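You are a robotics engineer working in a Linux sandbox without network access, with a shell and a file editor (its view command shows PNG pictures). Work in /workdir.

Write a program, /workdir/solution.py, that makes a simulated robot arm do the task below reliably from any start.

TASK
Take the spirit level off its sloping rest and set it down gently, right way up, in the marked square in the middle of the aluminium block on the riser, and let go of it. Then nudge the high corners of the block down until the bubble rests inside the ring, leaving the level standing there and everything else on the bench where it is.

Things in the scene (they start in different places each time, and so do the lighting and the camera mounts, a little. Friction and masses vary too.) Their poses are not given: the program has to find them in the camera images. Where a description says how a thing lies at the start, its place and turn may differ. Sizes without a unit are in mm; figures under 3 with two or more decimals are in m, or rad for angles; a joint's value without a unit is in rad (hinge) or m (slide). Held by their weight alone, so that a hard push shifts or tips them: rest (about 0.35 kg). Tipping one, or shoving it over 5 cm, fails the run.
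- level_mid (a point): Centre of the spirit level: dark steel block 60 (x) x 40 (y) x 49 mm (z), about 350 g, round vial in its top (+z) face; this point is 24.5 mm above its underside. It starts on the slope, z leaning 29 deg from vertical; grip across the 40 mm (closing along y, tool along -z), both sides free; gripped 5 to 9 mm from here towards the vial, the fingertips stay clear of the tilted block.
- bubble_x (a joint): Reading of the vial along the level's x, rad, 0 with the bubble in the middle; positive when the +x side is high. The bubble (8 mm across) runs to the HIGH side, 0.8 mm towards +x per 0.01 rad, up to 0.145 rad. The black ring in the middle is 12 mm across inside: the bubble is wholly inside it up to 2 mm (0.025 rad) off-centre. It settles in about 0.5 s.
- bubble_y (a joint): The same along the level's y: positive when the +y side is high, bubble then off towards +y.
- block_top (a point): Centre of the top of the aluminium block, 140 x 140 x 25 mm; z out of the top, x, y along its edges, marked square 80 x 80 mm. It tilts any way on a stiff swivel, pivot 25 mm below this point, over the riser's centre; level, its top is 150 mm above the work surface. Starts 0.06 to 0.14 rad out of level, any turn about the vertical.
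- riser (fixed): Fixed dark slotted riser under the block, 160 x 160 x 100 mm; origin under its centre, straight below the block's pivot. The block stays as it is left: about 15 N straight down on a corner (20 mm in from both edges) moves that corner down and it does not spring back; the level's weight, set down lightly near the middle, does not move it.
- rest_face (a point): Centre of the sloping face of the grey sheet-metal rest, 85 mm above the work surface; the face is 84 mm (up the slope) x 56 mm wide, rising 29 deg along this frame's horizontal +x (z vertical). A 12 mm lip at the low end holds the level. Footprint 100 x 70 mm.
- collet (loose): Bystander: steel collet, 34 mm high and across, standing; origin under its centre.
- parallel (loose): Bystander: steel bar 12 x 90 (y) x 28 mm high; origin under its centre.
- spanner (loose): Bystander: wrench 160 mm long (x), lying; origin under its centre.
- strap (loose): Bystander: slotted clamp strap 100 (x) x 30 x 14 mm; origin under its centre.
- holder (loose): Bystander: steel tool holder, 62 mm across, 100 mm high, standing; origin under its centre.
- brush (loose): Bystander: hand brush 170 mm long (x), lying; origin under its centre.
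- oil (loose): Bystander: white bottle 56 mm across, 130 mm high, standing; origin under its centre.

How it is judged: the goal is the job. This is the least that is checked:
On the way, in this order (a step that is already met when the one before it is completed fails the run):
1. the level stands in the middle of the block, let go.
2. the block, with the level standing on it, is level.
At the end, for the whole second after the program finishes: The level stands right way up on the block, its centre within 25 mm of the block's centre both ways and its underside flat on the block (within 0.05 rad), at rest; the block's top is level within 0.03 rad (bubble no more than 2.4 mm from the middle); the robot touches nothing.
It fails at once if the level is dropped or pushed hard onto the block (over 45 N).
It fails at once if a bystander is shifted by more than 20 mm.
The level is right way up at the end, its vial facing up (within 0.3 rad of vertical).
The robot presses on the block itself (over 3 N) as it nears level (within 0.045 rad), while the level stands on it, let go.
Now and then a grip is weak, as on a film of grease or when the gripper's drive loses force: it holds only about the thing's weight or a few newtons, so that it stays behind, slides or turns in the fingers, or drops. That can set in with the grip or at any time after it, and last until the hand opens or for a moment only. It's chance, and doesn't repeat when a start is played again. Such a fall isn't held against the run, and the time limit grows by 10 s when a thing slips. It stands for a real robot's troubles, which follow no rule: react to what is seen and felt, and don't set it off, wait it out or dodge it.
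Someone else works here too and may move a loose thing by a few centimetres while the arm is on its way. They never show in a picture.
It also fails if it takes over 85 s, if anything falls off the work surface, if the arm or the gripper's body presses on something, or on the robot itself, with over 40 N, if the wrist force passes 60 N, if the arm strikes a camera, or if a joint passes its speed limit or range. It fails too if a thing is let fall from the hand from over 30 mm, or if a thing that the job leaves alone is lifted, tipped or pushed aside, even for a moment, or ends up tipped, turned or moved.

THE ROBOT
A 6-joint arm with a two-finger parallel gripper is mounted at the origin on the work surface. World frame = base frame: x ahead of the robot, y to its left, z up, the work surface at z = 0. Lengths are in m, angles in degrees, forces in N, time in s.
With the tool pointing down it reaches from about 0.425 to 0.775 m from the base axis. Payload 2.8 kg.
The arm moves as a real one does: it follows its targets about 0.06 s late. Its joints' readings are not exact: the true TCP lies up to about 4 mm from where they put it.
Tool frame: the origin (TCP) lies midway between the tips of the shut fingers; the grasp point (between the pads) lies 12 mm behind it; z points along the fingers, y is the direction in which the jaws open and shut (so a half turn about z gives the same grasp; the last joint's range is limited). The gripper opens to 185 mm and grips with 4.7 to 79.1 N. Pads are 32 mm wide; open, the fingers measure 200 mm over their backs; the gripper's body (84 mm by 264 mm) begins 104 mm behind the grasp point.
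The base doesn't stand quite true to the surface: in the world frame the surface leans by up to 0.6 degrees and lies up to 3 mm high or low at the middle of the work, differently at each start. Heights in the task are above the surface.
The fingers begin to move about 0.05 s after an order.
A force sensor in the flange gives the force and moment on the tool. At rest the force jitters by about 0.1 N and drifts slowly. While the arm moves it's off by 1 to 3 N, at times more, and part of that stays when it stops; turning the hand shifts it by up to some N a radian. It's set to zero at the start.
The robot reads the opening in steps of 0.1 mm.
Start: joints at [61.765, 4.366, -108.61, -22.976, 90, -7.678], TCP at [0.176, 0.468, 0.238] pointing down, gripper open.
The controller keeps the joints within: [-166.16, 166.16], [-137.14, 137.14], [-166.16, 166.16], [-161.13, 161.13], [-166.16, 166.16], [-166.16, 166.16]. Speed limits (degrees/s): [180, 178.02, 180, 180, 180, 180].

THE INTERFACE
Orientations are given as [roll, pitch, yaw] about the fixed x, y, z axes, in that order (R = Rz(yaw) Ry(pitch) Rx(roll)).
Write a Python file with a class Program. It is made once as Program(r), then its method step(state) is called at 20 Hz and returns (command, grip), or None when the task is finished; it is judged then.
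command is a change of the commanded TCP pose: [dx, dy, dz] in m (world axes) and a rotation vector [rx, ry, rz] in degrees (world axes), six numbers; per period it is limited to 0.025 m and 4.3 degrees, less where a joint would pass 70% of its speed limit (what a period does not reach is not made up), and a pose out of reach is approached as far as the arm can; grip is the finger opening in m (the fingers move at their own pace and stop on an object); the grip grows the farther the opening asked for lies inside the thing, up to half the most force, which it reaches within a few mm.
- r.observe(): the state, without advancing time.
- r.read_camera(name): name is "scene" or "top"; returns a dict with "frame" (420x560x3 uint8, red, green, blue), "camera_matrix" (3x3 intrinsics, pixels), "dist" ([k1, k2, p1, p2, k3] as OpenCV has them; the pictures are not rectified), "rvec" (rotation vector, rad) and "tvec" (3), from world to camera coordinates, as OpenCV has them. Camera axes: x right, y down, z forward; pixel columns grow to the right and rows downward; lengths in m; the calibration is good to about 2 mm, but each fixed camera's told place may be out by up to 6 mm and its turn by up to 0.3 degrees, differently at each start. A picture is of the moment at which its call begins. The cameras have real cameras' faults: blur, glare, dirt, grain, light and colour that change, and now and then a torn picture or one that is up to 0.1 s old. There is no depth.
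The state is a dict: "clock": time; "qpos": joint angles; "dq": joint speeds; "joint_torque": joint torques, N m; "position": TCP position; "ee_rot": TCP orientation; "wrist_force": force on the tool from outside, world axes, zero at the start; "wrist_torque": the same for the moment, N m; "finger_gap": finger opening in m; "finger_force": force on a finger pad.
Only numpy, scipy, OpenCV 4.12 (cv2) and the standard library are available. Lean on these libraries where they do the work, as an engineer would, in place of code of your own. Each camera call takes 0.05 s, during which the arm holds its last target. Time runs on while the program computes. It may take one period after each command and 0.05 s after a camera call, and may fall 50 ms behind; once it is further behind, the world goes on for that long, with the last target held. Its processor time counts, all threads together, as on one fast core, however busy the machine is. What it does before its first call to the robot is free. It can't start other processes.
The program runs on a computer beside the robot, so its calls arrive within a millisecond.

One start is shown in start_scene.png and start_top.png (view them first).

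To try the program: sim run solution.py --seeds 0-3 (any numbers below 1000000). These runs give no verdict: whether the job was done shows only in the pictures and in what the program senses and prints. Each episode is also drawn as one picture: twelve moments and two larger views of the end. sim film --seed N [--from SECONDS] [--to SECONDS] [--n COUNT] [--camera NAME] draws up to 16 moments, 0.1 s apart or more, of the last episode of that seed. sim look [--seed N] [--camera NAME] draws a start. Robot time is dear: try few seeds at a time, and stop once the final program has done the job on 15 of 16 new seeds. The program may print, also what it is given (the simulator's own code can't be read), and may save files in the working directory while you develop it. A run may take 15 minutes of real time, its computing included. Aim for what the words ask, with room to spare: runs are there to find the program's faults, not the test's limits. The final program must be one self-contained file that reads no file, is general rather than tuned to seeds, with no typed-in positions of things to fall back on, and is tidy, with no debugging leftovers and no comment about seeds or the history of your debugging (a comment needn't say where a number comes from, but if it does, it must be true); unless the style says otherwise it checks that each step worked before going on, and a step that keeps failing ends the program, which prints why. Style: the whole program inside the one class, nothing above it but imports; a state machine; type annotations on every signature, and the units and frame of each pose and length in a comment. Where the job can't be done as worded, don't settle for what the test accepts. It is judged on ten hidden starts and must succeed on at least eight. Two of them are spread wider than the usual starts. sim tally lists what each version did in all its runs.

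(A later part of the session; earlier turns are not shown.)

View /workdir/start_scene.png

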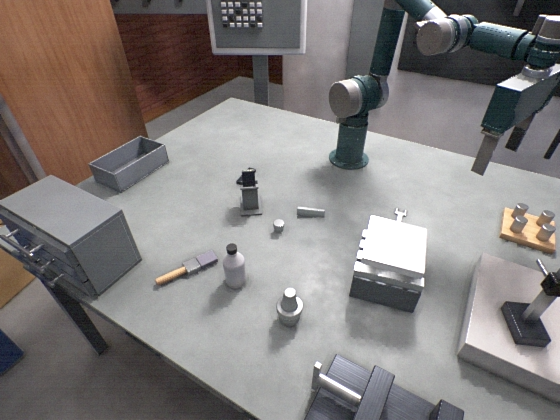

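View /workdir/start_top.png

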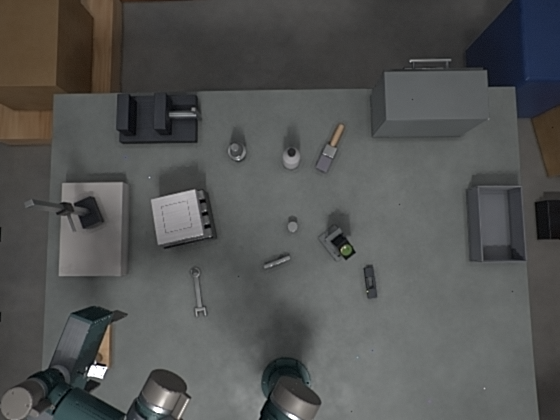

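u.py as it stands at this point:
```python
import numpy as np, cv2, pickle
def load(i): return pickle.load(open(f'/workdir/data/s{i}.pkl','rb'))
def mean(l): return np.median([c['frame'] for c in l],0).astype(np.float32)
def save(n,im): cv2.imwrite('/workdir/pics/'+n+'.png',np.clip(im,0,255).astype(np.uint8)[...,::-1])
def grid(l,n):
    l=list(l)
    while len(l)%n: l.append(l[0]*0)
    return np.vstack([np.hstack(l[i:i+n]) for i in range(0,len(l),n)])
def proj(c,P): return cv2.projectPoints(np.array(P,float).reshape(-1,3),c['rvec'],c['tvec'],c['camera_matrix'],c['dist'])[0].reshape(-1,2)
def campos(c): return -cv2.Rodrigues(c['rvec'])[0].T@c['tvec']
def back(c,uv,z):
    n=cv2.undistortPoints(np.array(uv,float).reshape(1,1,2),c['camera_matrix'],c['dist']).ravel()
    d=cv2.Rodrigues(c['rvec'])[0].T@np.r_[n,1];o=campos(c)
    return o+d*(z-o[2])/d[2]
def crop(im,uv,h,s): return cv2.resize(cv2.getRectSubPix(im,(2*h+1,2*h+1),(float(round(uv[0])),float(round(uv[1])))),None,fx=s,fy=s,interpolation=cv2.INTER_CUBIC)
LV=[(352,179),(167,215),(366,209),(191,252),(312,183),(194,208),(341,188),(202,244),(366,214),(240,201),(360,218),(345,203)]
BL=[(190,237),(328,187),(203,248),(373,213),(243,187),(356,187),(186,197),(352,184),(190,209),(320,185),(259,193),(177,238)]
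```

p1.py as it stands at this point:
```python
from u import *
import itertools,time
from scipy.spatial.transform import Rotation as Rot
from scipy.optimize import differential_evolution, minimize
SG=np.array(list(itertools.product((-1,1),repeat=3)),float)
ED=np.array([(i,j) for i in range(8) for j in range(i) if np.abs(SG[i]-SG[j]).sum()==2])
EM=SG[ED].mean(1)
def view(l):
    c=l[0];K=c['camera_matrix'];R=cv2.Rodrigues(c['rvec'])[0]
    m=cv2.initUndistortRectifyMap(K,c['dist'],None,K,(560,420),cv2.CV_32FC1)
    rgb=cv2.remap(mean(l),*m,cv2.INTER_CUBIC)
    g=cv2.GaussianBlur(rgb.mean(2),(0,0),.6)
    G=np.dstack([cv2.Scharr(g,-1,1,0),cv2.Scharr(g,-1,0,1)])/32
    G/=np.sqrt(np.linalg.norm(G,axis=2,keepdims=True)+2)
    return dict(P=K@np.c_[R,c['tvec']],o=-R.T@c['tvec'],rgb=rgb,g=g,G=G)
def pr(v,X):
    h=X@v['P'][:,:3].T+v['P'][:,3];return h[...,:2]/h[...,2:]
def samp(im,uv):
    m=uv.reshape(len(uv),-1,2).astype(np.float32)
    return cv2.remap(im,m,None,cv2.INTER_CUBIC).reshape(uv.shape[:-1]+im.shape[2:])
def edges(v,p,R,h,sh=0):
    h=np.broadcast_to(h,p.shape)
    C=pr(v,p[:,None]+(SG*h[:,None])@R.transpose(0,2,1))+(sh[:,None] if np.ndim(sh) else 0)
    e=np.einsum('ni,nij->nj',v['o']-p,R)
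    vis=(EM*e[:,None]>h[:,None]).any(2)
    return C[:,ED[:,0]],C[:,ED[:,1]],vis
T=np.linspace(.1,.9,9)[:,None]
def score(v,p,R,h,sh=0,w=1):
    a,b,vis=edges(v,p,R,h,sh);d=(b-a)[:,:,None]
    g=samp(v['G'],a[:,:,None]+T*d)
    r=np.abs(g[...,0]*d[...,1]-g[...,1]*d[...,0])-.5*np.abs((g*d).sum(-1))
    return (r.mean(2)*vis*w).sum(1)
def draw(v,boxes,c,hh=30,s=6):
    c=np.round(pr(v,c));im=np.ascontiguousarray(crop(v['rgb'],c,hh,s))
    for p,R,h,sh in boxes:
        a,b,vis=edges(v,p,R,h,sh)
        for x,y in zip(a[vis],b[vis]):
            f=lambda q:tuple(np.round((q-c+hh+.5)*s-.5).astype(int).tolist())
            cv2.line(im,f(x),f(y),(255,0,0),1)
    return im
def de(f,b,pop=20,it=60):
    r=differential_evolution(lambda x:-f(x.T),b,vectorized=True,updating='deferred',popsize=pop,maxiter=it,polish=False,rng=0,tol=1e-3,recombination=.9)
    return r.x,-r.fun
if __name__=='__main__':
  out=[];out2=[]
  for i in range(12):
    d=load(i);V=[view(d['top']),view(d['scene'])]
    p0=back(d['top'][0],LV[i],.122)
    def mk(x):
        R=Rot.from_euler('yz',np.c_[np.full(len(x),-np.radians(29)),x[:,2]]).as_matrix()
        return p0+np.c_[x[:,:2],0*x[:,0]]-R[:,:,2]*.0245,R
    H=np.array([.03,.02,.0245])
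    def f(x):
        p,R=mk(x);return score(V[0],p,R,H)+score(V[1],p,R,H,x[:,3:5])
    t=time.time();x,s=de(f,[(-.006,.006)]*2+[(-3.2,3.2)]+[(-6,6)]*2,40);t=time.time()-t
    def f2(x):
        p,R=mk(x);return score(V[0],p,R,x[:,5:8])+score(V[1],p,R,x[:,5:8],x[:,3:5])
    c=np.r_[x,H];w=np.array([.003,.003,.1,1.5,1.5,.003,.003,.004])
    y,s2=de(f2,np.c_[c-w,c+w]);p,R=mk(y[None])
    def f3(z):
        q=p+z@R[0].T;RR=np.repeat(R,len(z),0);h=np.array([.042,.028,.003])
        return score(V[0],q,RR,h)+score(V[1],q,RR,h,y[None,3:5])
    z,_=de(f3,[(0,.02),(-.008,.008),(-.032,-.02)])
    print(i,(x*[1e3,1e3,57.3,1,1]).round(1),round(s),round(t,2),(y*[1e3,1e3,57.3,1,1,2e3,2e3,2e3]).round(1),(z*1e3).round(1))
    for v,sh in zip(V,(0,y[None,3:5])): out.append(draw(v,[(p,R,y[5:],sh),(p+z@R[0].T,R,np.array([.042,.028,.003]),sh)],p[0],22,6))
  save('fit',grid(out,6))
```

```bash
cd /workdir; cat > solution.py <<'E'
from collections import Counter
from itertools import combinations, product
from types import SimpleNamespace
from typing import Any, Callable, Generator, Optional

import cv2
import numpy as np
from scipy.ndimage import maximum_filter
from scipy.optimize import differential_evolution, least_squares
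from scipy.spatial.transform import Rotation
from scipy.special import ndtr


class Program:
    """Stands the spirit level on the block, then presses high corners until the bubble is central.

    survey -> approach -> grip -> carry -> set_down -> inspect <-> nudge, inspect -> done.
    A level that is lost, or does not stand in the square, goes through search -> approach.
    Each state is a generator that yields one command per period and returns the next state.

    Units are m, rad, N and s, and the frame is the world frame, unless a comment says otherwise.
    A pose is `pos` (m, world) and `rot` (matrix, own frame to world); `half` holds the half
    sizes of a box (m, own frame). A tilt is the rise per length along world x and y (rad).
    """

    UP = np.array([0.0, 0.0, 1.0])
    TOOL_DOWN = np.diag([1.0, -1.0, -1.0])       # tool frame to world, pointing down
    LEVEL_HALF = np.array([0.03, 0.02, 0.0245])  # m, level frame
    BLOCK_HALF = np.array([0.07, 0.07, 0.0125])  # m, block frame
    RISER_HALF = np.array([0.08, 0.08, 0.04])    # m, riser frame: the body below the slots
    PIVOT_HEIGHT = 0.125     # m above the bench
    SLOPE = np.radians(29)   # rad, of the rest
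    SLOPE_HEIGHT = 0.104     # m above the bench: centre of the level on its rest
    VIAL_RADIUS = 0.018      # m, with its brass rim
    BUBBLE_RISE = 0.0015     # m, bubble above the face of the vial
    BUBBLE_GAIN = 0.08       # m of bubble travel per rad
    GRIP_DEPTH = 0.005       # m, TCP beyond the level's centre along tool z
    CORNER_REACH = 0.069     # m, block centre to fingertips, along a diagonal
    TIP_HALF = 0.0075        # m, half the thickness of the shut fingertips (tool y)
    PAD_GIVE = 0.00012       # m per N by which the fingertips yield when they press
    TRAVEL_HEIGHT = 0.24     # m, world z of the TCP, clear of the things on the bench
    LEVEL_ENOUGH = 0.011     # rad; the bubble touches the ring at 0.025
    RING = 0.025             # rad
    TIME_LIMIT = 85.0        # s
    MIN_MATCH = 450.0        # least match score that counts as seeing the level
    MAX_VISITS = {"survey": 3, "search": 6, "approach": 8, "nudge": 8}

    def __init__(self, r: Any) -> None:
        self.robot = r
        self.states = {"survey": self.survey, "search": self.search, "approach": self.approach,
                       "grip": self.grip, "carry": self.carry, "set_down": self.set_down,
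                       "inspect": self.inspect, "nudge": self.nudge}
        self.state = "survey"
        self.action = self.survey()
        self.visits = Counter(survey=1)
        self.trouble = ""
        self.sensed: dict = {}
        self.opening = 0.1                      # m, commanded finger gap
        self.pos = self.rot = None              # commanded TCP pose
        self.home = None                        # TCP pose at the start, out of the cameras' way
        self.level = None                       # pose of the level's centre as last seen
        self.rest = None                        # pose of the level's centre on its rest
        self.grasp = None                       # TCP pose at which to grip
        self.held = None                        # pose of the held level (m, tool frame)
        self.width = 0.0                        # m, of the level between the fingers
        self.goal = None                        # pose at which the level is to be set down
        self.pivot = np.zeros(3)                # m, world: the block's swivel
        self.block_yaw = 0.0                    # rad about world z
        self.tilt = np.zeros(2)                 # of the block's top
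        self.felt_height = None                 # m, world z of the block's top centre by touch
        self.first_views: list = []
        self.trim = {"top": np.zeros(2), "scene": np.zeros(2)}  # px, calibration corrections

        # Unit box: corners, edges (corner pairs), face normals and sample points on the faces.
        self.corners = np.array(list(product((-1.0, 1.0), repeat=3)))
        self.edges = np.array([(i, j) for i, j in combinations(range(8), 2)
                               if (self.corners[i] != self.corners[j]).sum() == 1])
        self.normals = np.vstack([-np.eye(3), np.eye(3)])
        self.patches = np.array([0.4 * n + 0.6 * self.corners[self.corners @ n > 0]
                                 for n in self.normals])
        self.patches[5] *= [0.45, 0.65, 1.0]    # those of the top face lie on the vial

    # ---------------------------------------------------------------- state machine

    def step(self, state: dict) -> Optional[tuple[np.ndarray, float]]:
        """Returns the TCP change (m and degrees, world axes) and the finger gap (m)."""
        self.sensed = state
        if self.home is None:
            self.pos, self.rot = self.home = self.tcp()
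        while self.state in self.states:
            try:
                return next(self.action), self.opening
            except StopIteration as outcome:
                self.enter(outcome.value)
        return None

    def enter(self, name: str) -> None:
        """Switches state, giving up on one that has been needed too often."""
        self.visits[name] += 1
        if self.visits[name] > self.MAX_VISITS.get(name, np.inf):
            name = self.fail(f"{name} was tried {self.MAX_VISITS[name]} times; {self.trouble}")
        self.state = name
        if name in self.states:
            self.action = self.states[name]()

    def retry(self, name: str, why: str) -> str:
        self.trouble = why
        print(f"{self.sensed['clock']:.1f} s: {why}; next: {name}")
        return name

    def fail(self, why: str) -> str:
        print(f"{self.sensed['clock']:.1f} s: stopped: {why}")
        return "failed"

    # ---------------------------------------------------------------- states

    def survey(self) -> Generator:
        """Finds the block, and the level on its rest."""
        yield from self.pause(0.05)
        views = self.look()
        if not self.find_block(views):
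            return self.retry("survey", "the block is not to be seen")
        self.first_views = self.look()
        if not self.find_level(self.first_views, [self.SLOPE_HEIGHT], any_face=False):
            return self.retry("survey", "the level is not to be seen")
        self.rest = self.level
        return "approach"

    def search(self) -> Generator:
        """Clears the view and looks for the level on the bench, the rest and the block."""
        yield from self.travel(*self.home)
        self.opening = 0.1
        views = self.look()
        self.refit_tilt(views)
        for view, first in zip(views, self.first_views):
            self.keep_changes(view, first)
        heights = [0.024, self.SLOPE_HEIGHT, self.block_top()[2] + 0.024]  # m, world z
        if not self.find_level(views, heights, any_face=True):
            return self.retry("search", "the level is not to be seen")
        return "inspect" if self.stands_in_square() else "approach"

    def approach(self) -> Generator:
        """Hovers over the level, checks that it is still there and straddles it."""
        if not self.plan_grasp():
            return self.retry("search", "there is no room to grip the level")
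        pos, rot = self.grasp
        on_rest = self.level is self.rest
        self.opening = self.width + (0.06 if on_rest else 0.03)
        yield from self.travel(pos - 0.07 * rot[:, 2], rot)
        before = self.level
        if not self.track_level(self.look(), 0.06, 0.6):
            return self.retry("search", "the level is no longer where it was")
        if on_rest:
            self.rest = self.level
        if np.linalg.norm(self.level[0] - before[0]) > 0.01:
            return self.retry("approach", "the level has been moved")
        rot = self.level[1] @ before[1].T @ rot
        pos = self.level[0] + self.GRIP_DEPTH * rot[:, 2]
        yield from self.move(pos - 0.045 * rot[:, 2], rot, 0.15)
        if (yield from self.feel(rot[:, 2], 0.045, 0.05, 7.0)):
            short = np.linalg.norm(self.sensed["position"] - pos)
            yield from self.move(self.sensed["position"] - 0.004 * rot[:, 2], rot, 0.1)
            if short > 0.008:
                yield from self.withdraw()
                return self.retry("search", "the fingers met something above the level")
        return "grip"

    def grip(self) -> Generator:
        """Closes on the level, first centring the hand if one finger touches early."""
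        yield from self.pause(0.2)
        across = self.rot[:, 1]
        unloaded = yield from self.mean_force(3)
        self.opening = self.width + 0.022
        while self.opening > self.width and self.sensed["finger_force"] < 0.15:
            if self.sensed["finger_gap"] < self.opening + 0.006:
                self.opening -= 0.0015
            yield np.zeros(6)
        slack = self.sensed["finger_gap"] - self.width
        if slack > 0.004:
            push = ((yield from self.mean_force(2)) - unloaded) @ across
            if abs(push) > 0.4:
                yield from self.move(self.pos + np.sign(push) * slack / 2 * across, self.rot, 0.05)
        self.opening = self.width - 0.012
        yield from self.pause(0.4)
        if abs(self.sensed["finger_gap"] - self.width) > 0.004:
            yield from self.withdraw()
            return self.retry("search", "the fingers did not close on the level")
        self.held = np.array([0.0, 0.0, -self.GRIP_DEPTH]), self.rot.T @ self.level[1]
        return "carry"

    def carry(self) -> Generator:
        """Lifts the level and brings it over the place where it is to stand."""
        self.plan_goal()
        pos, rot = self.hand_at_goal()
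        yield from self.move(self.pos + 0.015 * self.UP, self.rot, 0.06, self.lost)
        yield from self.travel(pos + 0.045 * self.UP, rot, self.lost)
        if self.lost():
            return self.retry("search", "the level slipped out of the fingers")
        return "set_down"

    def set_down(self) -> Generator:
        """Allows for any slip in the fingers, lowers the level until it is borne, and lets go."""
        self.refit_held(self.look())
        pos, rot = self.hand_at_goal()
        yield from self.move(pos + 0.035 * self.UP, rot, 0.1, self.lost)
        borne = yield from self.feel(-self.UP, 0.024, 0.025, 3.5, self.lost)
        if borne:
            yield from self.move(self.sensed["position"] + 0.003 * self.UP, rot, 0.05)
        borne = yield from self.feel(-self.UP, self.pos[2] - pos[2] + 0.03, 0.009, 3.0, self.lost)
        if self.lost():
            return self.retry("search", "the level slipped out of the fingers")
        if not borne:
            return self.fail("nothing bears the level where it is to be set down")
        yield from self.withdraw()
        self.level = self.goal
        if self.stands_in_square():
            return "inspect"
        return self.retry("search", "the level was put on the bench for a better grip")

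    def inspect(self) -> Generator:
        """Moves the arm aside, checks where the level stands and reads the bubble."""
        bearing = self.bearing(self.pivot)
        aside = bearing + np.copysign(0.5, bearing)
        self.opening = 0.0
        if abs(self.bearing(self.pos) - bearing) < 0.45:
            yield from self.travel(self.turn(aside) @ [0.52, 0.0, self.TRAVEL_HEIGHT],
                                   self.turn(aside) @ self.TOOL_DOWN)
        views = self.look(5)
        self.refit_tilt(views)
        self.level = self.level[0], self.lean(self.tilt) @ self.turn(self.bearing(self.level[1][:, 0]))
        if not self.track_level(views, 0.025, 0.4) or not self.stands_in_square():
            return self.retry("search", "the level does not stand in the square")
        tilt = self.read_tilt(views)
        if tilt is None:
            return self.retry("search", "the bubble is not to be seen")
        self.tilt = tilt
        error = np.linalg.norm(tilt)
        self.trouble = f"the bubble reads {error:.3f} rad"
        last = (self.sensed["clock"] > self.TIME_LIMIT - 9.0
                or self.visits["nudge"] == self.MAX_VISITS["nudge"])
        if error < (self.RING if last else self.LEVEL_ENOUGH):
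            print(f"{self.sensed['clock']:.1f} s: done: {self.trouble}")
            return "done"
        return "nudge"

    def nudge(self) -> Generator:
        """Presses the highest corner down by as much as the bubble says it is high."""
        diagonals = self.turn(self.block_yaw + np.pi / 4 + np.pi / 2 * np.arange(4))[:, :, 0]
        outward = diagonals[np.argmax(diagonals[:, :2] @ self.tilt)]
        along = np.cross(self.UP, outward)
        excess, askew = outward[:2] @ self.tilt, abs(along[:2] @ self.tilt)  # rad
        # m: height over the block's centre of the highest spot under the flat fingertips.
        rise = excess * (self.CORNER_REACH + self.TIP_HALF) + 0.016 * askew
        spot = self.block_top() + self.CORNER_REACH * outward
        spot[2] = rise + (spot[2] + 0.011 if self.felt_height is None else self.felt_height + 0.005)
        rot = self.facing_out(spot, self.turn(self.bearing(along)) @ self.TOOL_DOWN)
        yield from self.travel(spot, rot)
        unloaded = (yield from self.mean_force(2))[2]
        if not (yield from self.feel(-self.UP, 0.025, 0.008, 4.0, self.touching)):
            self.felt_height = None
            return self.retry("inspect", "the fingertips did not find the corner")

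        # The top lies above the pivot, so the corner swings outward as it sinks.
        start, contact = self.pos.copy(), self.surface_height()
        self.felt_height = contact - rise
        depth = excess * (self.CORNER_REACH + self.TIP_HALF)
        swing = 2 * self.BLOCK_HALF[2] * excess * outward
        pressed = sunk = 0.0  # m: commanded travel, and the corner's
        while sunk < depth - 0.0002 and pressed < depth + 0.014:
            if (self.sensed["wrist_force"][2] - unloaded > 32.0
                    or np.linalg.norm(self.sensed["wrist_force"]) > 40.0):
                break
            pressed += np.clip(0.2 * (depth - sunk), 0.00025, 0.0006)
            yield self.command(start - pressed * self.UP + max(sunk, 0.0) / depth * swing, rot)
            sunk = contact - self.surface_height()
        yield from self.move(self.pos + (pressed - sunk + 0.003) * self.UP, rot, 0.05)
        return "inspect"

    # ---------------------------------------------------------------- planning

    def plan_grasp(self) -> bool:
        """Chooses the closing axis and the lean of the hand: square on to the vial if it can be."""
        centre, axes = self.level
        on_bench = centre[2] < 0.07
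        clutter = self.clutter() if on_bench else np.empty((0, 3))
        fixtures = self.fixtures() if on_bench else np.empty((0, 3))
        best = np.inf
        for axis, angle in product((1, 0), np.radians(np.arange(-180, 180, 15))):
            across, width = axes[:, axis], 2 * self.LEVEL_HALF[axis]
            ahead = Rotation.from_rotvec(angle * across).apply(-axes[:, 2])
            pos = centre + self.GRIP_DEPTH * ahead
            rot = self.facing_out(pos, np.column_stack([np.cross(across, ahead), across, ahead]))
            if (ahead[2] > -0.68 or not self.reachable(pos, rot)
                    or self.collisions(fixtures, pos, rot, width)):
                continue
            cost = abs(angle) + 0.3 * (axis == 0) + 0.05 * self.collisions(clutter, pos, rot, width)
            if cost < best:
                best, self.grasp, self.width = cost, (pos, rot), width
        return bool(np.isfinite(best))

    def plan_goal(self) -> None:
        """Chooses the level's next pose: upright on the block if this grip allows that, or else
        on a free spot of the bench, turned so that the next grip is nearer to the vial."""
        if self.held[1][2, 2] < -0.45:
            spot, support = self.block_top(), self.lean(self.tilt) @ self.turn(self.block_yaw)
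        else:
            spot = self.free_spot()
            support = self.turn(self.bearing(spot))
        outward = self.turn(self.bearing(spot))[:, 0]
        rots = support @ Rotation.create_group("O").as_matrix()
        hands = rots @ self.held[1].T
        merit = (20 * rots[:, 2, 2] - 2 * rots[:, :, 2] @ outward + hands[:, :, 2] @ outward
                 + hands[:, :, 1] @ np.cross(outward, self.UP))
        rot = rots[np.argmax(merit - 100 * (hands[:, :, 2] @ support[:, 2] > -0.45))]
        self.goal = spot + np.abs(support[:, 2] @ rot) @ self.LEVEL_HALF * support[:, 2], rot

    def hand_at_goal(self) -> tuple[np.ndarray, np.ndarray]:
        """The TCP pose that puts the held level at its goal."""
        rot = self.goal[1] @ self.held[1].T
        return self.goal[0] - rot @ self.held[0], rot

    def stands_in_square(self) -> bool:
        """Whether the level as last seen is upright in the middle of the block."""
        offset = (self.level[0] - self.block_top()) @ self.lean(self.tilt) @ self.turn(self.block_yaw)
        allowed = 0.02 if self.visits["nudge"] else 0.014  # m, block frame
        return bool(self.level[1][2, 2] > 0.9 and np.abs(offset[:2]).max() < allowed and offset[2] > 0)

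    def fixtures(self) -> np.ndarray:
        """Points (m, world) that fill the riser with its block, and the rest."""
        cube = self.lattice(*[np.linspace(-1, 1, 15)] * 3).reshape(-1, 3) + self.UP
        riser = (cube * [0.08, 0.08, 0.05]) @ self.turn(self.block_yaw).T + self.pivot * [1, 1, 0]
        block = (cube * self.BLOCK_HALF) @ (self.lean(self.tilt) @ self.turn(self.block_yaw)).T
        rest = ((cube * [0.045, 0.032, 0.05] + [0.016, 0, 0])
                @ self.turn(self.bearing(self.rest[1][:, 0])).T + self.rest[0] * [1, 1, 0])
        return np.vstack([riser, block + self.pivot, rest])

    def clutter(self) -> np.ndarray:
        """Points (m, world) that may be bystanders: both cameras saw outlines there at the start,
        all the way up from the bench."""
        points = self.bench_grid(np.arange(0.01, 0.135, 0.015), 0.01)
        busy = np.ones(points.shape[:3], bool)
        for view in self.first_views:
            outlines = (np.linalg.norm(view.gradient, axis=2) > 2.2).astype(np.float32)
            filled = cv2.morphologyEx(outlines, cv2.MORPH_CLOSE, np.ones((13, 13)))
            busy &= self.sample(filled, self.project(view, points)) > 0.5
        return points[np.logical_and.accumulate(busy, axis=2)]

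    def free_spot(self) -> np.ndarray:
        """The point of the bench (m, world) in easy reach that is farthest from other things."""
        spots = self.bench_grid([0.0], 0.02).reshape(-1, 3)
        spots = spots[(abs(np.linalg.norm(spots, axis=1) - 0.56) < 0.09) & (abs(spots[:, 1]) < 0.4)]
        things = np.vstack([self.clutter(), self.fixtures()]) * [1, 1, 0]
        return spots[np.argmax([np.linalg.norm(things - spot, axis=1).min() for spot in spots])]

    @staticmethod
    def collisions(points: np.ndarray, pos: np.ndarray, rot: np.ndarray, width: float) -> int:
        """How many points (m, world) the open hand sweeps on its way in to a TCP pose."""
        x, y, z = ((points - pos) @ rot).T  # m, tool frame
        fingers = (abs(x) < 0.02) & (abs(y) < width / 2 + 0.026) & (z < 0.003)
        body = (abs(x) < 0.05) & (abs(y) < 0.14) & (z < -0.108)
        return int((fingers | body).sum())

    @staticmethod
    def reachable(pos: np.ndarray, rot: np.ndarray) -> bool:
        """Whether the wrist, about 0.3 m behind the TCP, is at a workable distance from the base."""
        return bool(0.2 < np.linalg.norm((pos - 0.3 * rot[:, 2])[:2]) < 0.78)

    def facing_out(self, pos: np.ndarray, rot: np.ndarray) -> np.ndarray:
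        """Of the two hand orientations that grip alike, the one nearer mid-range of the last joint."""
        return rot if np.cross(rot[:, 1], pos)[2] > 0 else rot @ self.turn(np.pi)

    # ---------------------------------------------------------------- motion and touch

    def tcp(self) -> tuple[np.ndarray, np.ndarray]:
        """The measured TCP pose."""
        rot = Rotation.from_euler("xyz", self.sensed["ee_rot"], degrees=True).as_matrix()
        return np.array(self.sensed["position"]), rot

    def lost(self) -> bool:
        return self.sensed["finger_gap"] < self.width - 0.006

    def touching(self) -> bool:
        return self.sensed["finger_force"] > 0.5

    def surface_height(self) -> float:
        """World z (m) of the surface that the two shut fingertips press on."""
        return self.sensed["position"][2] + 2 * self.sensed["finger_force"] * self.PAD_GIVE

    def command(self, pos: np.ndarray, rot: np.ndarray) -> np.ndarray:
        """The command (m and degrees, world axes) that makes this the TCP's target pose."""
        change = np.r_[pos - self.pos, Rotation.from_matrix(rot @ self.rot.T).as_rotvec(degrees=True)]
        self.pos, self.rot = pos, rot
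        return change

    def pause(self, seconds: float) -> Generator:
        for _ in range(round(seconds * 20)):
            yield np.zeros(6)

    def mean_force(self, periods: int) -> Generator:
        """Holds still and returns the mean wrist force (N, world axes)."""
        total = np.zeros(3)
        for _ in range(periods):
            yield np.zeros(6)
            total += self.sensed["wrist_force"]
        return total / periods

    def follow(self, path: np.ndarray, rots: np.ndarray, speed: float,
               stop: Optional[Callable[[], bool]]) -> Generator:
        """Runs through closely spaced TCP poses at up to `speed` (m/s), easing in and out."""
        turns = Rotation.from_matrix(rots[1:] @ rots[:-1].transpose(0, 2, 1)).magnitude()
        lengths = np.linalg.norm(np.diff(path, axis=0), axis=1)
        times = np.r_[0.0, np.cumsum(np.hypot(lengths / speed, turns / 1.4))]
        periods = int(times[-1] * 20) + 1
        pace = np.convolve(np.ones(periods), np.ones(min(periods + 1, 6)))
        for moment in np.cumsum(pace) / pace.sum() * times[-1]:
            if stop and stop():
                return
            index = np.abs(times - moment).argmin()
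            yield self.command(path[index], rots[index])

    def move(self, pos: np.ndarray, rot: np.ndarray, speed: float,
             stop: Optional[Callable[[], bool]] = None) -> Generator:
        """Moves the TCP straight to a pose at up to `speed` (m/s)."""
        share = np.linspace(0, 1, 300)
        yield from self.follow(np.linspace(self.pos, pos, len(share)),
                               self.blend(self.rot, rot, share), speed, stop)

    def travel(self, pos: np.ndarray, rot: np.ndarray,
               stop: Optional[Callable[[], bool]] = None) -> Generator:
        """Takes the TCP up, round the base and down to a pose, and makes up any shortfall."""
        height = max(self.TRAVEL_HEIGHT, pos[2])
        ends = [[np.hypot(*p[:2]), self.bearing(p), p[2], s] for s, p in enumerate((self.pos, pos))]
        knots = np.repeat(ends, 2, axis=0)  # radius (m), bearing (rad), world z (m), share of the turn
        knots[1:3, 2] = height
        across = 0.01 + max(np.linalg.norm((pos - self.pos)[:2]),
                            0.2 * Rotation.from_matrix(rot @ self.rot.T).magnitude())
        legs = abs(height - self.pos[2]), across, height - pos[2]
        track = np.vstack([np.linspace(a, b, int(leg / 0.0005) + 2)
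                           for a, b, leg in zip(knots, knots[1:], legs)])
        rounded = cv2.blur(np.pad(track, ((40, 40), (0, 0)), "edge"), (1, 81),
                           borderType=cv2.BORDER_REPLICATE)
        radius, bearing, z, share = rounded.T
        turns = self.turn(bearing)
        rots = turns @ self.blend(turns[0].T @ self.rot, turns[-1].T @ rot, share)
        path = np.column_stack([radius * np.cos(bearing), radius * np.sin(bearing), z])
        yield from self.follow(path, rots, 0.42, stop)
        yield from self.pause(0.2)
        at, facing = self.tcp()
        if (np.linalg.norm(at - self.pos) > 0.004
                or Rotation.from_matrix(facing @ self.rot.T).magnitude() > 0.015):
            self.pos, self.rot = at, facing
            yield from self.move(pos, rot, 0.1, stop)
            yield from self.pause(0.2)

    def feel(self, direction: np.ndarray, distance: float, speed: float, force: float,
             stop: Optional[Callable[[], bool]] = None) -> Generator:
        """Advances up to `distance` (m) along a world direction at `speed` (m/s). Returns whether
        it was stopped, by `stop` or by a rise of `force` (N) against it within a second."""
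        yield from self.pause(0.1)
        loads = []
        periods = max(round(distance / speed * 20), 1)
        for _ in range(periods):
            loads.append(-self.sensed["wrist_force"] @ direction)
            if loads[-1] - np.median(loads[-20:][:5]) > force or (stop and stop()):
                return True
            yield self.command(self.pos + direction * distance / periods, self.rot)
        return False

    def withdraw(self) -> Generator:
        """Opens the fingers and backs them off the level."""
        self.opening = max(self.width, self.sensed["finger_gap"]) + 0.03
        yield from self.pause(0.35)
        yield from self.move(self.pos - 0.06 * self.rot[:, 2], self.rot, 0.2)

    # ---------------------------------------------------------------- pictures

    def look(self, frames: int = 3) -> list[SimpleNamespace]:
        """The top and scene views, each the median of some frames, with the hand blanked out."""
        views = [self.make_view([self.robot.read_camera(name) for _ in range(frames)], trim)
                 for name, trim in self.trim.items()]
        for view in views:
            self.blank_hand(view)
        return views

    def make_view(self, shots: list[dict], trim: np.ndarray) -> SimpleNamespace:
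        """An undistorted picture with its projection (m, world, to px) and feature maps."""
        shot = shots[0]
        matrix, rot = np.array(shot["camera_matrix"]), cv2.Rodrigues(shot["rvec"])[0]
        rgb = np.median([s["frame"] for s in shots], axis=0).astype(np.float32)
        maps = cv2.initUndistortRectifyMap(matrix, shot["dist"], None, matrix, rgb.shape[1::-1],
                                           cv2.CV_32FC1)
        rgb = np.maximum(cv2.remap(rgb, *maps, cv2.INTER_CUBIC), 0)
        matrix[:2, 2] += trim
        smooth = cv2.GaussianBlur(rgb, (0, 0), 0.6)
        grey = smooth.mean(axis=2)
        gradient = np.dstack([cv2.Scharr(grey, -1, 1, 0), cv2.Scharr(grey, -1, 0, 1)]) / 32
        gradient /= np.sqrt(np.linalg.norm(gradient, axis=2, keepdims=True) + 2)
        surround = cv2.medianBlur(cv2.convertScaleAbs(smooth[::4, ::4]), 31)
        relative = (smooth + 5) / (cv2.resize(surround, grey.shape[::-1]).astype(np.float32) + 5)
        red, green, blue = cv2.split(relative)
        shade = relative.mean(axis=2)
        hue = np.minimum(green - blue, 3 * (green - red) + 0.1)
        return SimpleNamespace(
            projection=matrix @ np.column_stack([rot, shot["tvec"]]), eye=-rot.T @ shot["tvec"],
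            rgb=rgb, shade=shade, gradient=gradient, dark=np.clip((0.75 - shade) / 0.3, -1, 1),
            green=np.clip((hue - 0.06) / 0.15, 0, 1))

    def blank_hand(self, view: SimpleNamespace) -> None:
        """Removes the features where the gripper's body or the nearer finger blocks the view."""
        pos, rot = self.tcp()
        side = np.sign((view.eye - pos) @ rot[:, 1])
        finger = [0, side * (self.sensed["finger_gap"] / 2 + 0.004), -0.058]  # m, tool frame
        for centre, half in ((finger, [0.016, 0.004, 0.058]), ([0, 0, -0.16], [0.045, 0.135, 0.045])):
            self.blank(view, self.silhouette(view, pos + rot @ centre, rot, np.array(half)))

    def keep_changes(self, view: SimpleNamespace, first: SimpleNamespace) -> None:
        """Removes the features that were there at the start, except round the top of the rest."""
        change = cv2.GaussianBlur(abs(np.log(view.shade / first.shade)) + abs(view.green - first.green),
                                  (0, 0), 1.5)
        changed = cv2.dilate((change > 0.25).astype(np.uint8), np.ones((9, 9))) > 0
        self.blank(view, ~(changed | self.silhouette(view, *self.rest, self.LEVEL_HALF + 0.01)))

    @staticmethod
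    def blank(view: SimpleNamespace, mask: np.ndarray) -> None:
        view.gradient[mask] = view.dark[mask] = view.green[mask] = 0

    def silhouette(self, view: SimpleNamespace, pos: np.ndarray, rot: np.ndarray,
                   half: np.ndarray) -> np.ndarray:
        """The mask of the pixels that a box covers."""
        pixels = self.project(view, pos + (self.corners * half) @ rot.T).round().astype(np.int32)
        return cv2.fillConvexPoly(np.zeros(view.shade.shape, np.uint8), cv2.convexHull(pixels), 1) > 0

    @staticmethod
    def project(view: SimpleNamespace, points: np.ndarray) -> np.ndarray:
        """Pixels (column, row) of points (m, world)."""
        image = points @ view.projection[:, :3].T + view.projection[:, 3]
        return image[..., :2] / image[..., 2:]

    @staticmethod
    def sample(image: np.ndarray, pixels: np.ndarray) -> np.ndarray:
        """The image's values at an array of pixels (column, row)."""
        values = cv2.remap(image, pixels.reshape(len(pixels), -1, 2).astype(np.float32), None,
                           cv2.INTER_CUBIC)
        return values.reshape(pixels.shape[:-1] + image.shape[2:])

    # ---------------------------------------------------------------- fitting models to pictures

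    @staticmethod
    def maximise(score: Callable[[np.ndarray], np.ndarray], guess: np.ndarray, spread: list[float],
                 rounds: int = 50) -> tuple[np.ndarray, float]:
        """The best parameters within guess +- spread, and their score; `score` takes them in rows."""
        def cost(columns: np.ndarray) -> np.ndarray:
            return -score(columns.T)

        result = differential_evolution(
            cost, np.column_stack([guess - spread, guess + spread]), x0=guess, popsize=20,
            maxiter=rounds, tol=0.002, recombination=0.9, vectorized=True, updating="deferred",
            polish=False, rng=0)
        return result.x, -result.fun

    def edge_match(self, view: SimpleNamespace, pos: np.ndarray, rot: np.ndarray, half: np.ndarray,
                   shift: np.ndarray) -> np.ndarray:
        """For each of many poses of a box, how well its visible edges, moved by `shift` (px),
        lie along edges in the picture."""
        corners = self.project(view, pos[:, None] + (self.corners * half) @ rot.transpose(0, 2, 1))
        eye = np.einsum("ni,nij->nj", view.eye - pos, rot)  # m, box frame
        visible = (self.corners[self.edges].mean(axis=1) * eye[:, None] > half).any(axis=2)
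        start, end = ((corners + shift[:, None])[:, ends, None] for ends in self.edges.T)
        run = end - start
        gradient = self.sample(view.gradient, start + np.linspace(0.1, 0.9, 8)[:, None] * run)
        (gx, gy), (dx, dy) = np.moveaxis(gradient, -1, 0), np.moveaxis(run, -1, 0)
        return ((abs(gx * dy - gy * dx) - 0.5 * abs(gx * dx + gy * dy)).mean(axis=2) * visible).sum(axis=1)

    def level_match(self, views: list[SimpleNamespace], pos: np.ndarray, rot: np.ndarray,
                    scene_shift: np.ndarray) -> np.ndarray:
        """For each of many poses of the level, how well its edges, dark sides and green vial
        match both views. `scene_shift` (px) takes up the cameras' disagreement."""
        total = -4.0 * (scene_shift ** 2).sum(axis=1)
        patches = (self.patches * self.LEVEL_HALF).reshape(-1, 3)
        points = pos[:, None] + patches @ rot.transpose(0, 2, 1)
        for view, shift in zip(views, (0 * scene_shift, scene_shift)):
            eye = np.einsum("ni,nij->nj", view.eye - pos, rot)
            facing = np.maximum(eye @ self.normals.T / np.linalg.norm(eye, axis=1, keepdims=True), 0)
            pixels = (self.project(view, points) + shift[:, None]).reshape(len(pos), 6, -1, 2)
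            dark, green = (self.sample(image, pixels).mean(axis=2) for image in (view.dark, view.green))
            looks = np.column_stack([(dark - green)[:, :5], 3 * green[:, 5]])
            total += self.edge_match(view, pos, rot, self.LEVEL_HALF, shift) + 80 * (looks * facing).sum(axis=1)
        return total

    def block_match(self, views: list[SimpleNamespace], rows: np.ndarray) -> np.ndarray:
        """How well block and riser match both views, for rows of: pivot x, y (m, world),
        yaw (rad), tilt x, y (rad), shift of the scene view (px)."""
        foot = np.column_stack([rows[:, :2], np.zeros(len(rows))])
        upright = self.turn(rows[:, 2])
        rot = self.lean(rows[:, 3:5]) @ upright
        block = foot + self.PIVOT_HEIGHT * self.UP + self.BLOCK_HALF[2] * rot[:, :, 2]
        riser = foot + self.RISER_HALF[2] * self.UP
        return sum(self.edge_match(view, block, rot, self.BLOCK_HALF, shift)
                   + 0.5 * self.edge_match(view, riser, upright, self.RISER_HALF, shift)
                   for view, shift in zip(views, (0 * rows[:, 5:], rows[:, 5:])))

    def find_block(self, views: list[SimpleNamespace]) -> bool:
        """Looks for bright squares of the block's size from above, and fits the best to both views."""
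        def score(rows: np.ndarray) -> np.ndarray:
            return self.block_match(views, rows)

        cell, half = 0.003, self.BLOCK_HALF[0]  # m
        grid = self.bench_grid([self.PIVOT_HEIGHT + 2 * self.BLOCK_HALF[2]], cell)[:, :, 0]
        plan = self.sample(np.log(views[0].shade + 0.1), self.project(views[0], grid))
        offsets = self.lattice(np.arange(-38, 39) * cell, np.arange(-38, 39) * cell, [0.0])[:, :, 0]
        yaws, sides = np.radians(np.arange(0, 360, 5)), []
        for yaw in yaws:
            out, along, _ = np.moveaxis(offsets @ self.turn(yaw) - [half, 0, 0], -1, 0)
            kernel = -out * np.exp(-0.5 * (out / cell) ** 2) * (abs(along) < half - 0.005)
            sides.append(np.tanh(8 * cv2.filter2D(plan, -1, kernel / abs(kernel).sum())))
        squares = np.reshape(sides, (4, -1) + plan.shape).mean(axis=0)
        best, match = None, 1500.0
        for i, j in self.peaks(squares.max(axis=0) * self.in_reach(grid), 15, 0.85)[:3]:
            guess = np.r_[grid[i, j, :2], yaws[squares[:, i, j].argmax()], np.zeros(4)]
            fit, value = self.maximise(score, guess, [0.008, 0.008, 0.08, 0.16, 0.16, 6, 6], 70)
            if value > match:
                best, match = fit, value
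        if best is None:
            return False
        self.pivot, self.block_yaw, self.tilt = np.r_[best[:2], self.PIVOT_HEIGHT], best[2], best[3:5]
        self.reconcile(views, best[5:])
        return True

    def reconcile(self, views: list[SimpleNamespace], scene_shift: np.ndarray) -> None:
        """Shares out the cameras' disagreement about the block (px) between their calibrations."""
        def misses(step: np.ndarray) -> np.ndarray:
            moved = self.pivot + np.r_[step, 0.0]
            return np.r_[0, 0, scene_shift] + np.concatenate(
                [self.project(view, self.pivot) - self.project(view, moved) for view in views])

        fit = least_squares(misses, np.zeros(2))
        self.pivot[:2] += fit.x
        self.trim["top"] += fit.fun[:2]
        self.trim["scene"] += fit.fun[2:]

    def refit_tilt(self, views: list[SimpleNamespace]) -> None:
        """Updates the block's tilt, roughly, from its outline."""
        def score(rows: np.ndarray) -> np.ndarray:
            place = np.tile(np.r_[self.pivot[:2], self.block_yaw], (len(rows), 1))
            return self.block_match(views, np.hstack([place, rows, 0 * rows]))

        self.tilt = self.maximise(score, np.zeros(2), [0.25, 0.25])[0]

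    def find_level(self, views: list[SimpleNamespace], heights: list[float], any_face: bool) -> bool:
        """Fits the level to the dark or green spots that both cameras see at the given heights
        (m, world z), standing on whatever bears it there."""
        grid = self.bench_grid(heights, 0.004)
        spots = np.zeros(grid.shape[:3])
        for view in views:
            cue = np.maximum(np.maximum(view.dark, 0), 2 * view.green)
            blobs = cv2.GaussianBlur(cue, (0, 0), 5) - cv2.GaussianBlur(cue, (0, 0), 14)
            spots += self.sample(blobs, self.project(view, grid))
        quarters = [[0, 0], [1, 0], [0, 1], [2, 0]] if any_face else [[0, 0]]
        faces = Rotation.from_euler("xy", np.multiply(quarters, np.pi / 2)).as_matrix()
        fits = []
        for index in self.peaks(spots * self.in_reach(grid), (15, 15, 1), 0.6)[:3]:
            for face, yaw in product(faces, np.arange(4) * np.pi / 2):
                pos, support, spin = self.support_at(grid[tuple(index)], face)
                rot = Rotation.from_rotvec(yaw * spin).as_matrix() @ support @ face
                fits.append(self.fit_level(views, pos, rot, spin, 0.018, 0.85, 14) + (spin,))
        if not fits:
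            return False
        leaders = [fits[i] for i in np.argsort([-fit[0] for fit in fits])[:4]]
        fits = [self.fit_level(views, pos, rot, spin, 0.008, 0.3, 40) for _, pos, rot, spin in leaders]
        match, pos, rot = fits[np.argmax([fit[0] for fit in fits])]
        if any_face:
            match, pos, rot = self.fit_propped(views, match, pos, rot)
        return self.accept_level(match, pos, rot)

    def support_at(self, spot: np.ndarray, face: np.ndarray) -> tuple[np.ndarray, np.ndarray, np.ndarray]:
        """For a level near `spot` (m, world) laid down by the rotation `face`: its centre, the
        orientation of the surface under it, and the world axis of its unknown turn."""
        stand = abs(face[2]) @ self.LEVEL_HALF
        if spot[2] < 0.07:
            return np.r_[spot[:2], stand], np.eye(3), self.UP
        if spot[2] < 0.14:
            height = self.SLOPE_HEIGHT + (stand - self.LEVEL_HALF[2]) * np.cos(self.SLOPE)
            return np.r_[spot[:2], height], self.lean(np.array([self.SLOPE, 0.0])), self.UP
        top, support = self.block_top(), self.lean(self.tilt)
        return np.r_[spot[:2], top[2] + (spot - top)[:2] @ self.tilt + stand], support, support[:, 2]

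    def fit_level(self, views: list[SimpleNamespace], pos: np.ndarray, rot: np.ndarray, spin: np.ndarray,
                  reach: float, swing: float, rounds: int) -> tuple[float, np.ndarray, np.ndarray]:
        """Score and pose of the best fit within `swing` (rad) about the world axis `spin` and
        within `reach` (m) across it."""
        def poses(rows: np.ndarray) -> tuple[np.ndarray, np.ndarray]:
            slide = np.column_stack([rows[:, :2], -rows[:, :2] @ spin[:2]])
            return pos + slide, Rotation.from_rotvec(rows[:, 2:3] * spin).as_matrix() @ rot

        def score(rows: np.ndarray) -> np.ndarray:
            return self.level_match(views, *poses(rows), rows[:, 3:])

        best, match = self.maximise(score, np.zeros(5), [reach, reach, swing, 2.5, 2.5], rounds)
        positions, rots = poses(best[None])
        return match, positions[0], rots[0]

    def fit_propped(self, views: list[SimpleNamespace], match: float, pos: np.ndarray,
                    rot: np.ndarray) -> tuple[float, np.ndarray, np.ndarray]:
        """Frees the whole pose, for a level that has fallen against something; keeps the given
        score and pose unless the free fit is clearly better."""
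        def score(rows: np.ndarray) -> np.ndarray:
            rots = Rotation.from_rotvec(rows[:, 3:]).as_matrix() @ rot
            return self.level_match(views, pos + rows[:, :3], rots, np.zeros((len(rows), 2)))

        best, value = self.maximise(score, np.zeros(6), [0.015, 0.015, 0.025, 0.7, 0.7, 0.7], 80)
        if value < 1.12 * match:
            return match, pos, rot
        return value, pos + best[:3], Rotation.from_rotvec(best[3:]).as_matrix() @ rot

    def track_level(self, views: list[SimpleNamespace], reach: float, swing: float) -> bool:
        """Refits the level within `reach` (m) and `swing` (rad about world z) of its last pose."""
        fits = [self.fit_level(views, *self.level, self.UP, share * reach, share * swing, 30)
                for share in (0.2, 0.6, 1.0)]
        _, pos, rot = fits[np.argmax([fit[0] for fit in fits])]
        return self.accept_level(*self.fit_level(views, pos, rot, self.UP, 0.005, 0.2, 40))

    def accept_level(self, match: float, pos: np.ndarray, rot: np.ndarray) -> bool:
        """Takes a fitted pose as the level's if its score is good enough."""
        if match > self.MIN_MATCH:
            self.level = pos, rot
        return bool(match > self.MIN_MATCH)

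    def refit_held(self, views: list[SimpleNamespace]) -> None:
        """Updates the level's pose in the hand if it has clearly slid or turned between the pads."""
        def poses(rows: np.ndarray) -> tuple[np.ndarray, np.ndarray]:
            """Rows hold slides along tool x and z (m) and a turn about tool y (rad)."""
            return (self.held[0] + np.insert(rows[:, :2], 1, 0.0, axis=1),
                    Rotation.from_euler("y", rows[:, 2:3]).as_matrix() @ self.held[1])

        def score(rows: np.ndarray) -> np.ndarray:
            offsets, rots = poses(rows)
            return self.level_match(views, pos + offsets @ rot.T, rot @ rots, rows[:, 3:])

        pos, rot = self.tcp()
        firm = self.maximise(score, np.zeros(5), [0.004, 0.004, 0.04, 3, 3])[1]
        best, slipped = self.maximise(score, np.array([0, 0.012, 0, 0, 0]), [0.02, 0.018, 0.8, 3, 3])
        if slipped > 1.12 * firm + 20:
            self.held = tuple(part[0] for part in poses(best[None]))
            print(f"{self.sensed['clock']:.1f} s: the level has slid {np.hypot(*best[:2]):.3f} m "
                  f"and turned {best[2]:.2f} rad in the fingers")

    def read_tilt(self, views: list[SimpleNamespace]) -> Optional[np.ndarray]:
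        """The block's tilt by the bubble, from the views in which it is clear and roughly agrees
        with the block's outline."""
        readings = [self.read_bubble(view) for view in views]
        readings = [(tilt, weight) for tilt, weight in readings
                    if weight.any() and np.linalg.norm(tilt - self.tilt) < 0.07]
        if not readings:
            return None
        return np.linalg.solve(sum(weight for _, weight in readings),
                               sum(weight @ tilt for tilt, weight in readings))

    def read_bubble(self, view: SimpleNamespace) -> tuple[np.ndarray, np.ndarray]:
        """Fits a blurred drawing of vial, ring and bubble to one view. Returns the tilt and its
        2 x 2 weight, which is zero if no bubble stands out."""
        pos, rot = self.level
        centre = pos + self.LEVEL_HALF[2] * rot[:, 2]
        middle = self.project(view, centre)
        scale = (self.project(view, centre + 0.001 * rot.T) - middle).T  # px per mm, level frame
        unscale = np.linalg.inv(scale[:, :2])
        pixels = np.round(middle).astype(int) + np.array(list(product(range(-12, 13), repeat=2)))
        face = (pixels - middle) @ unscale.T  # mm, level frame
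        inside = (np.linalg.norm(face, axis=1) < 25) & (abs(face[:, 1]) < 17)
        face, colours = face[inside], view.rgb[pixels[inside, 1], pixels[inside, 0]]

        def disc(at: np.ndarray, radius: float, blur: float) -> np.ndarray:
            """A disc (mm, level frame) as seen with `blur` (px)."""
            distance = np.linalg.norm(face - at, axis=1) + 1e-9
            grain = np.linalg.norm((face - at) @ unscale, axis=1) / distance + 1e-9
            return ndtr((radius - distance) / (blur * grain)) - ndtr((-radius - distance) / (blur * grain))

        def layers(x: np.ndarray) -> np.ndarray:
            """x holds the vial's centre and the bubble's (mm, level frame) and the blur (px)."""
            ring = disc(x[:2], 7.0, x[4]) - disc(x[:2], 6.0, x[4])
            return np.column_stack([np.ones(len(face)), disc(x[:2], 1000 * self.VIAL_RADIUS, x[4]),
                                    disc(x[:2], 15.5, x[4]), ring, disc(x[2:4], 4.0, x[4])])

        def misfit(x: np.ndarray) -> np.ndarray:
            drawing = layers(x)
            return (drawing @ np.linalg.lstsq(drawing, colours, rcond=None)[0] - colours).ravel()

        parallax = unscale @ scale[:, 2] * 1000 * self.BUBBLE_RISE
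        brightest = face[np.argmax(colours.sum(axis=1) * (np.linalg.norm(face, axis=1) < 13))]
        expected = 1000 * self.BUBBLE_GAIN * self.tilt @ rot[:2, :2] + parallax
        fits = [least_squares(misfit, np.r_[0, 0, np.clip(start, -15, 15), 0.7], loss="soft_l1", f_scale=8,
                              bounds=([-5, -5, -18, -18, 0.35], [5, 5, 18, 18, 2.0]), max_nfev=25)
                for start in (brightest, expected)]
        fit = fits[np.argmin([fit.cost for fit in fits])]
        contrast = np.linalg.lstsq(layers(fit.x), colours, rcond=None)[0][-1].mean() / (fit.fun.std() + 1)
        tilt = rot[:2, :2] @ (fit.x[2:4] - fit.x[:2] - parallax) / (1000 * self.BUBBLE_GAIN)
        sharpness = scale[:, :2] @ rot[:2, :2].T
        weight = np.linalg.matrix_power(sharpness.T @ sharpness, 2)
        return tilt, weight * np.clip(contrast - 3, 0, 6) ** 2

    # ---------------------------------------------------------------- geometry

    def block_top(self) -> np.ndarray:
        """The centre of the block's top (m, world)."""
        return self.pivot + 2 * self.BLOCK_HALF[2] * self.lean(self.tilt)[:, 2]

    def bench_grid(self, heights: Any, cell: float) -> np.ndarray:
        """Points (m, world) `cell` (m) apart over the bench in front of the arm, at each height."""
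        return self.lattice(np.arange(0.12, 0.92, cell), np.arange(-0.6, 0.6, cell), heights)

    @staticmethod
    def lattice(xs: Any, ys: Any, zs: Any) -> np.ndarray:
        return np.stack(np.meshgrid(xs, ys, zs, indexing="ij"), axis=-1)

    @staticmethod
    def in_reach(points: np.ndarray) -> np.ndarray:
        """Which points (m, world) lie in the arm's working area, generously drawn."""
        radius = np.linalg.norm(points[..., :2], axis=-1)
        return (radius > 0.3) & (radius < 0.82) & (abs(points[..., 1]) < 0.52)

    @staticmethod
    def peaks(values: np.ndarray, size: Any, share: float) -> np.ndarray:
        """Indices of the local maxima above `share` of the highest, highest first."""
        found = (values == maximum_filter(values, size)) & (values > share * values.max())
        return np.argwhere(found)[np.argsort(-values[found])]

    @staticmethod
    def bearing(vector: np.ndarray) -> float:
        """The direction of a world vector about z (rad)."""
        return float(np.arctan2(vector[1], vector[0]))

    def turn(self, yaw: Any) -> np.ndarray:
        """The rotation about z by an angle (rad), or by each of many."""
        return Rotation.from_rotvec(np.multiply.outer(yaw, self.UP)).as_matrix()

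    @staticmethod
    def lean(tilt: np.ndarray) -> np.ndarray:
        """The rotation that gives a horizontal plane a tilt, or each of many."""
        return Rotation.from_rotvec(tilt @ np.array([[0.0, -1.0, 0.0], [1.0, 0.0, 0.0]])).as_matrix()

    def blend(self, first: np.ndarray, last: np.ndarray, share: np.ndarray) -> np.ndarray:
        """Hand orientations between two, never by way of a half turn from facing along x."""
        a, b = Rotation.from_matrix(np.array([first, last]) @ self.TOOL_DOWN).as_rotvec()
        return Rotation.from_rotvec(a + np.outer(share, b - a)).as_matrix() @ self.TOOL_DOWN
E
cat > devtail.py <<'E'

import pickle
np.set_printoptions(precision=4,suppress=True,linewidth=200)
Base=Program
class Rec:
    def __init__(s,r): s.r=r;s.buf=[]
    def read_camera(s,n):
        c=s.r.read_camera(n);s.buf.append((n,c));return c
class Program(Base):
    PROBE=True
    def __init__(s,r):
        super().__init__(Rec(r));s.log=[];s.pics=[];s.states['probe']=s.probe;s.truth=None;s.line=[]
    def step(s,st):
        o=super().step(st);s.log.append(dict(st,tag=s.state,cmd=s.pos.copy()))
        if o is None: s.dump();print(' '.join(s.line))
        return o
    def dump(s):
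        pickle.dump((s.log,s.truth),open('data/r_%s_log.pkl'%s.key,'wb'))
    def look(s,frames=3):
        s.robot.buf=[];v=super().look(frames)
        d={n:[c for m,c in s.robot.buf if m==n] for n in('top','scene')}
        if not s.pics: s.key='%.5f'%abs(d['top'][0]['tvec'][0]);print('key',s.key)
        d['vars']={k:getattr(s,k) for k in 'sensed state level rest held goal pivot block_yaw tilt trim width'.split()}
        pickle.dump(d,open('data/r_%s_%02d.pkl'%(s.key,len(s.pics)),'wb'));s.pics.append(0);return v
    def enter(s,n):
        s.line.append('%s@%.1f'%(n,s.sensed['clock']));s.dump()
        super().enter('probe' if n=='done' and s.PROBE else n)
    def accept_level(s,m,p,R):
        print('  ',s.state,'level',round(m),p,Rotation.from_matrix(R).as_euler('xyz',degrees=True).round(1),'off',((p-s.block_top())@s.lean(s.tilt)@s.turn(s.block_yaw)*1e3).round(1) if s.state=='inspect' else '');return super().accept_level(m,p,R)
    def read_bubble(s,v):
        o=super().read_bubble(v);s.rb.append((o[0],round(float(np.trace(o[1])),2)));return o
    def read_tilt(s,v):
        s.rb=[];t=super().read_tilt(v);print('     outline',s.tilt,'top',*s.rb[0],'scene',*s.rb[1],'->',t);return t
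    def probe(s):
        if s.sensed['clock']>66: return 'end'
        P=[];R=s.facing_out(s.pivot,s.turn(s.bearing(s.level[1][:,0]))@s.TOOL_DOWN)
        for i,j in((1,1),(1,-1),(-1,-1),(-1,1)):
            p=s.block_top()+R@[.045*i,.052*j,0];p[2]=s.felt_height+.005
            yield from s.travel(p,R);yield from s.feel(-s.UP,.015,.005,4,s.touching)
            P.append(np.r_[s.sensed['position'][:2],s.surface_height()])
        P=np.array(P);A=np.c_[P[:,:2],np.ones(4)];c=np.linalg.lstsq(A,P[:,2])[0];s.truth=c[:2];print('TOUCH tilt',c[:2],'res',abs(A@c-P[:,2]).max().round(5));s.look(5)
        return 'end'
E
cat solution.py devtail.py > dev.py
cat > t1.py <<'E'
from u import *
import time,solution
from scipy.spatial.transform import Rotation
np.set_printoptions(precision=3,suppress=True,linewidth=200)
class Fake:
    def __init__(s,d): s.d=d;s.i=0
    def read_camera(s,n): s.i+=1;return s.d[n][s.i%len(s.d[n])]
class P(solution.Program):
    def accept_level(s,m,p,R): s.m=m;return super().accept_level(m,p,R)
if __name__=='__main__':
  for i in range(12):
    d=load(i);p=P(Fake(d));t=time.process_time();p.step(d['st']);p.step(d['st'])
    print(i,p.state,round(p.m),p.level[0],round(p.bearing(p.level[1][:,0]),3),p.pivot,round(p.block_yaw,3),p.tilt,p.trim,round(time.process_time()-t,2))
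E
python3 t1.py
```

```text
0 approach 1437 [ 0.633 -0.231  0.104] 0.204 [0.443 0.256 0.125] 0.103 [-0.065 -0.125] {'top': array([-0.651, -1.302]), 'scene': array([ 0.053, -1.965])} 0.96
1 approach 1332 [0.527 0.313 0.104] -0.22 [ 0.603 -0.157  0.125] 1.251 [ 0.038 -0.055] {'top': array([-0.427,  1.886]), 'scene': array([-1.207,  1.906])} 0.98
2 approach 1365 [ 0.537 -0.235  0.104] -0.717 [0.409 0.231 0.125] 0.571 [ 0.073 -0.053] {'top': array([ 0.171, -0.577]), 'scene': array([ 0.422, -0.715])} 1.03
3 approach 1332 [0.394 0.255 0.104] -0.053 [ 0.501 -0.293  0.125] 0.52 [-0.019  0.081] {'top': array([0.666, 0.419]), 'scene': array([0.382, 1.44 ])} 0.88
4 approach 1347 [ 0.632 -0.12   0.104] -0.054 [0.618 0.09  0.125] 0.504 [ 0.054 -0.052] {'top': array([-0.417, -1.099]), 'scene': array([ 0.188, -1.402])} 0.9
5 approach 1552 [0.548 0.236 0.104] -0.461 [ 0.585 -0.247  0.125] 0.211 [-0.006  0.087] {'top': array([-0.904,  0.556]), 'scene': array([-1.033, -0.298])} 0.93
6 approach 1328 [ 0.622 -0.2    0.104] -0.455 [0.583 0.254 0.125] 0.786 [-0.033  0.095] {'top': array([-0.511, -0.345]), 'scene': array([-0.228, -0.551])} 0.88
7 approach 1097 [0.426 0.244 0.104] 0.301 [ 0.607 -0.197  0.125] 1.415 [ 0.07  -0.026] {'top': array([ 0.912, -0.607]), 'scene': array([1.002, 0.121])} 0.89
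8 approach 1410 [ 0.535 -0.268  0.104] -0.185 [0.527 0.261 0.125] 0.247 [-0.131  0.038] {'top': array([-0.505,  0.822]), 'scene': array([-0.702,  0.769])} 0.9
9 approach 1597 [0.572 0.129 0.104] -0.101 [ 0.617 -0.112  0.125] 0.178 [-0.047 -0.057] {'top': array([ 0.224, -0.857]), 'scene': array([ 0.548, -0.772])} 0.95
10 approach 1364 [ 0.506 -0.219  0.104] 0.138 [0.598 0.081 0.125] 0.934 [ 0.11 -0.04] {'top': array([0.135, 0.626]), 'scene': array([-0.21 ,  0.762])} 0.96
11 approach 1225 [ 0.541 -0.189  0.104] -0.627 [0.424 0.315 0.125] 0.179 [-0.018 -0.112] {'top': array([-0.94 ,  1.154]), 'scene': array([-1.189,  1.193])} 0.88
```

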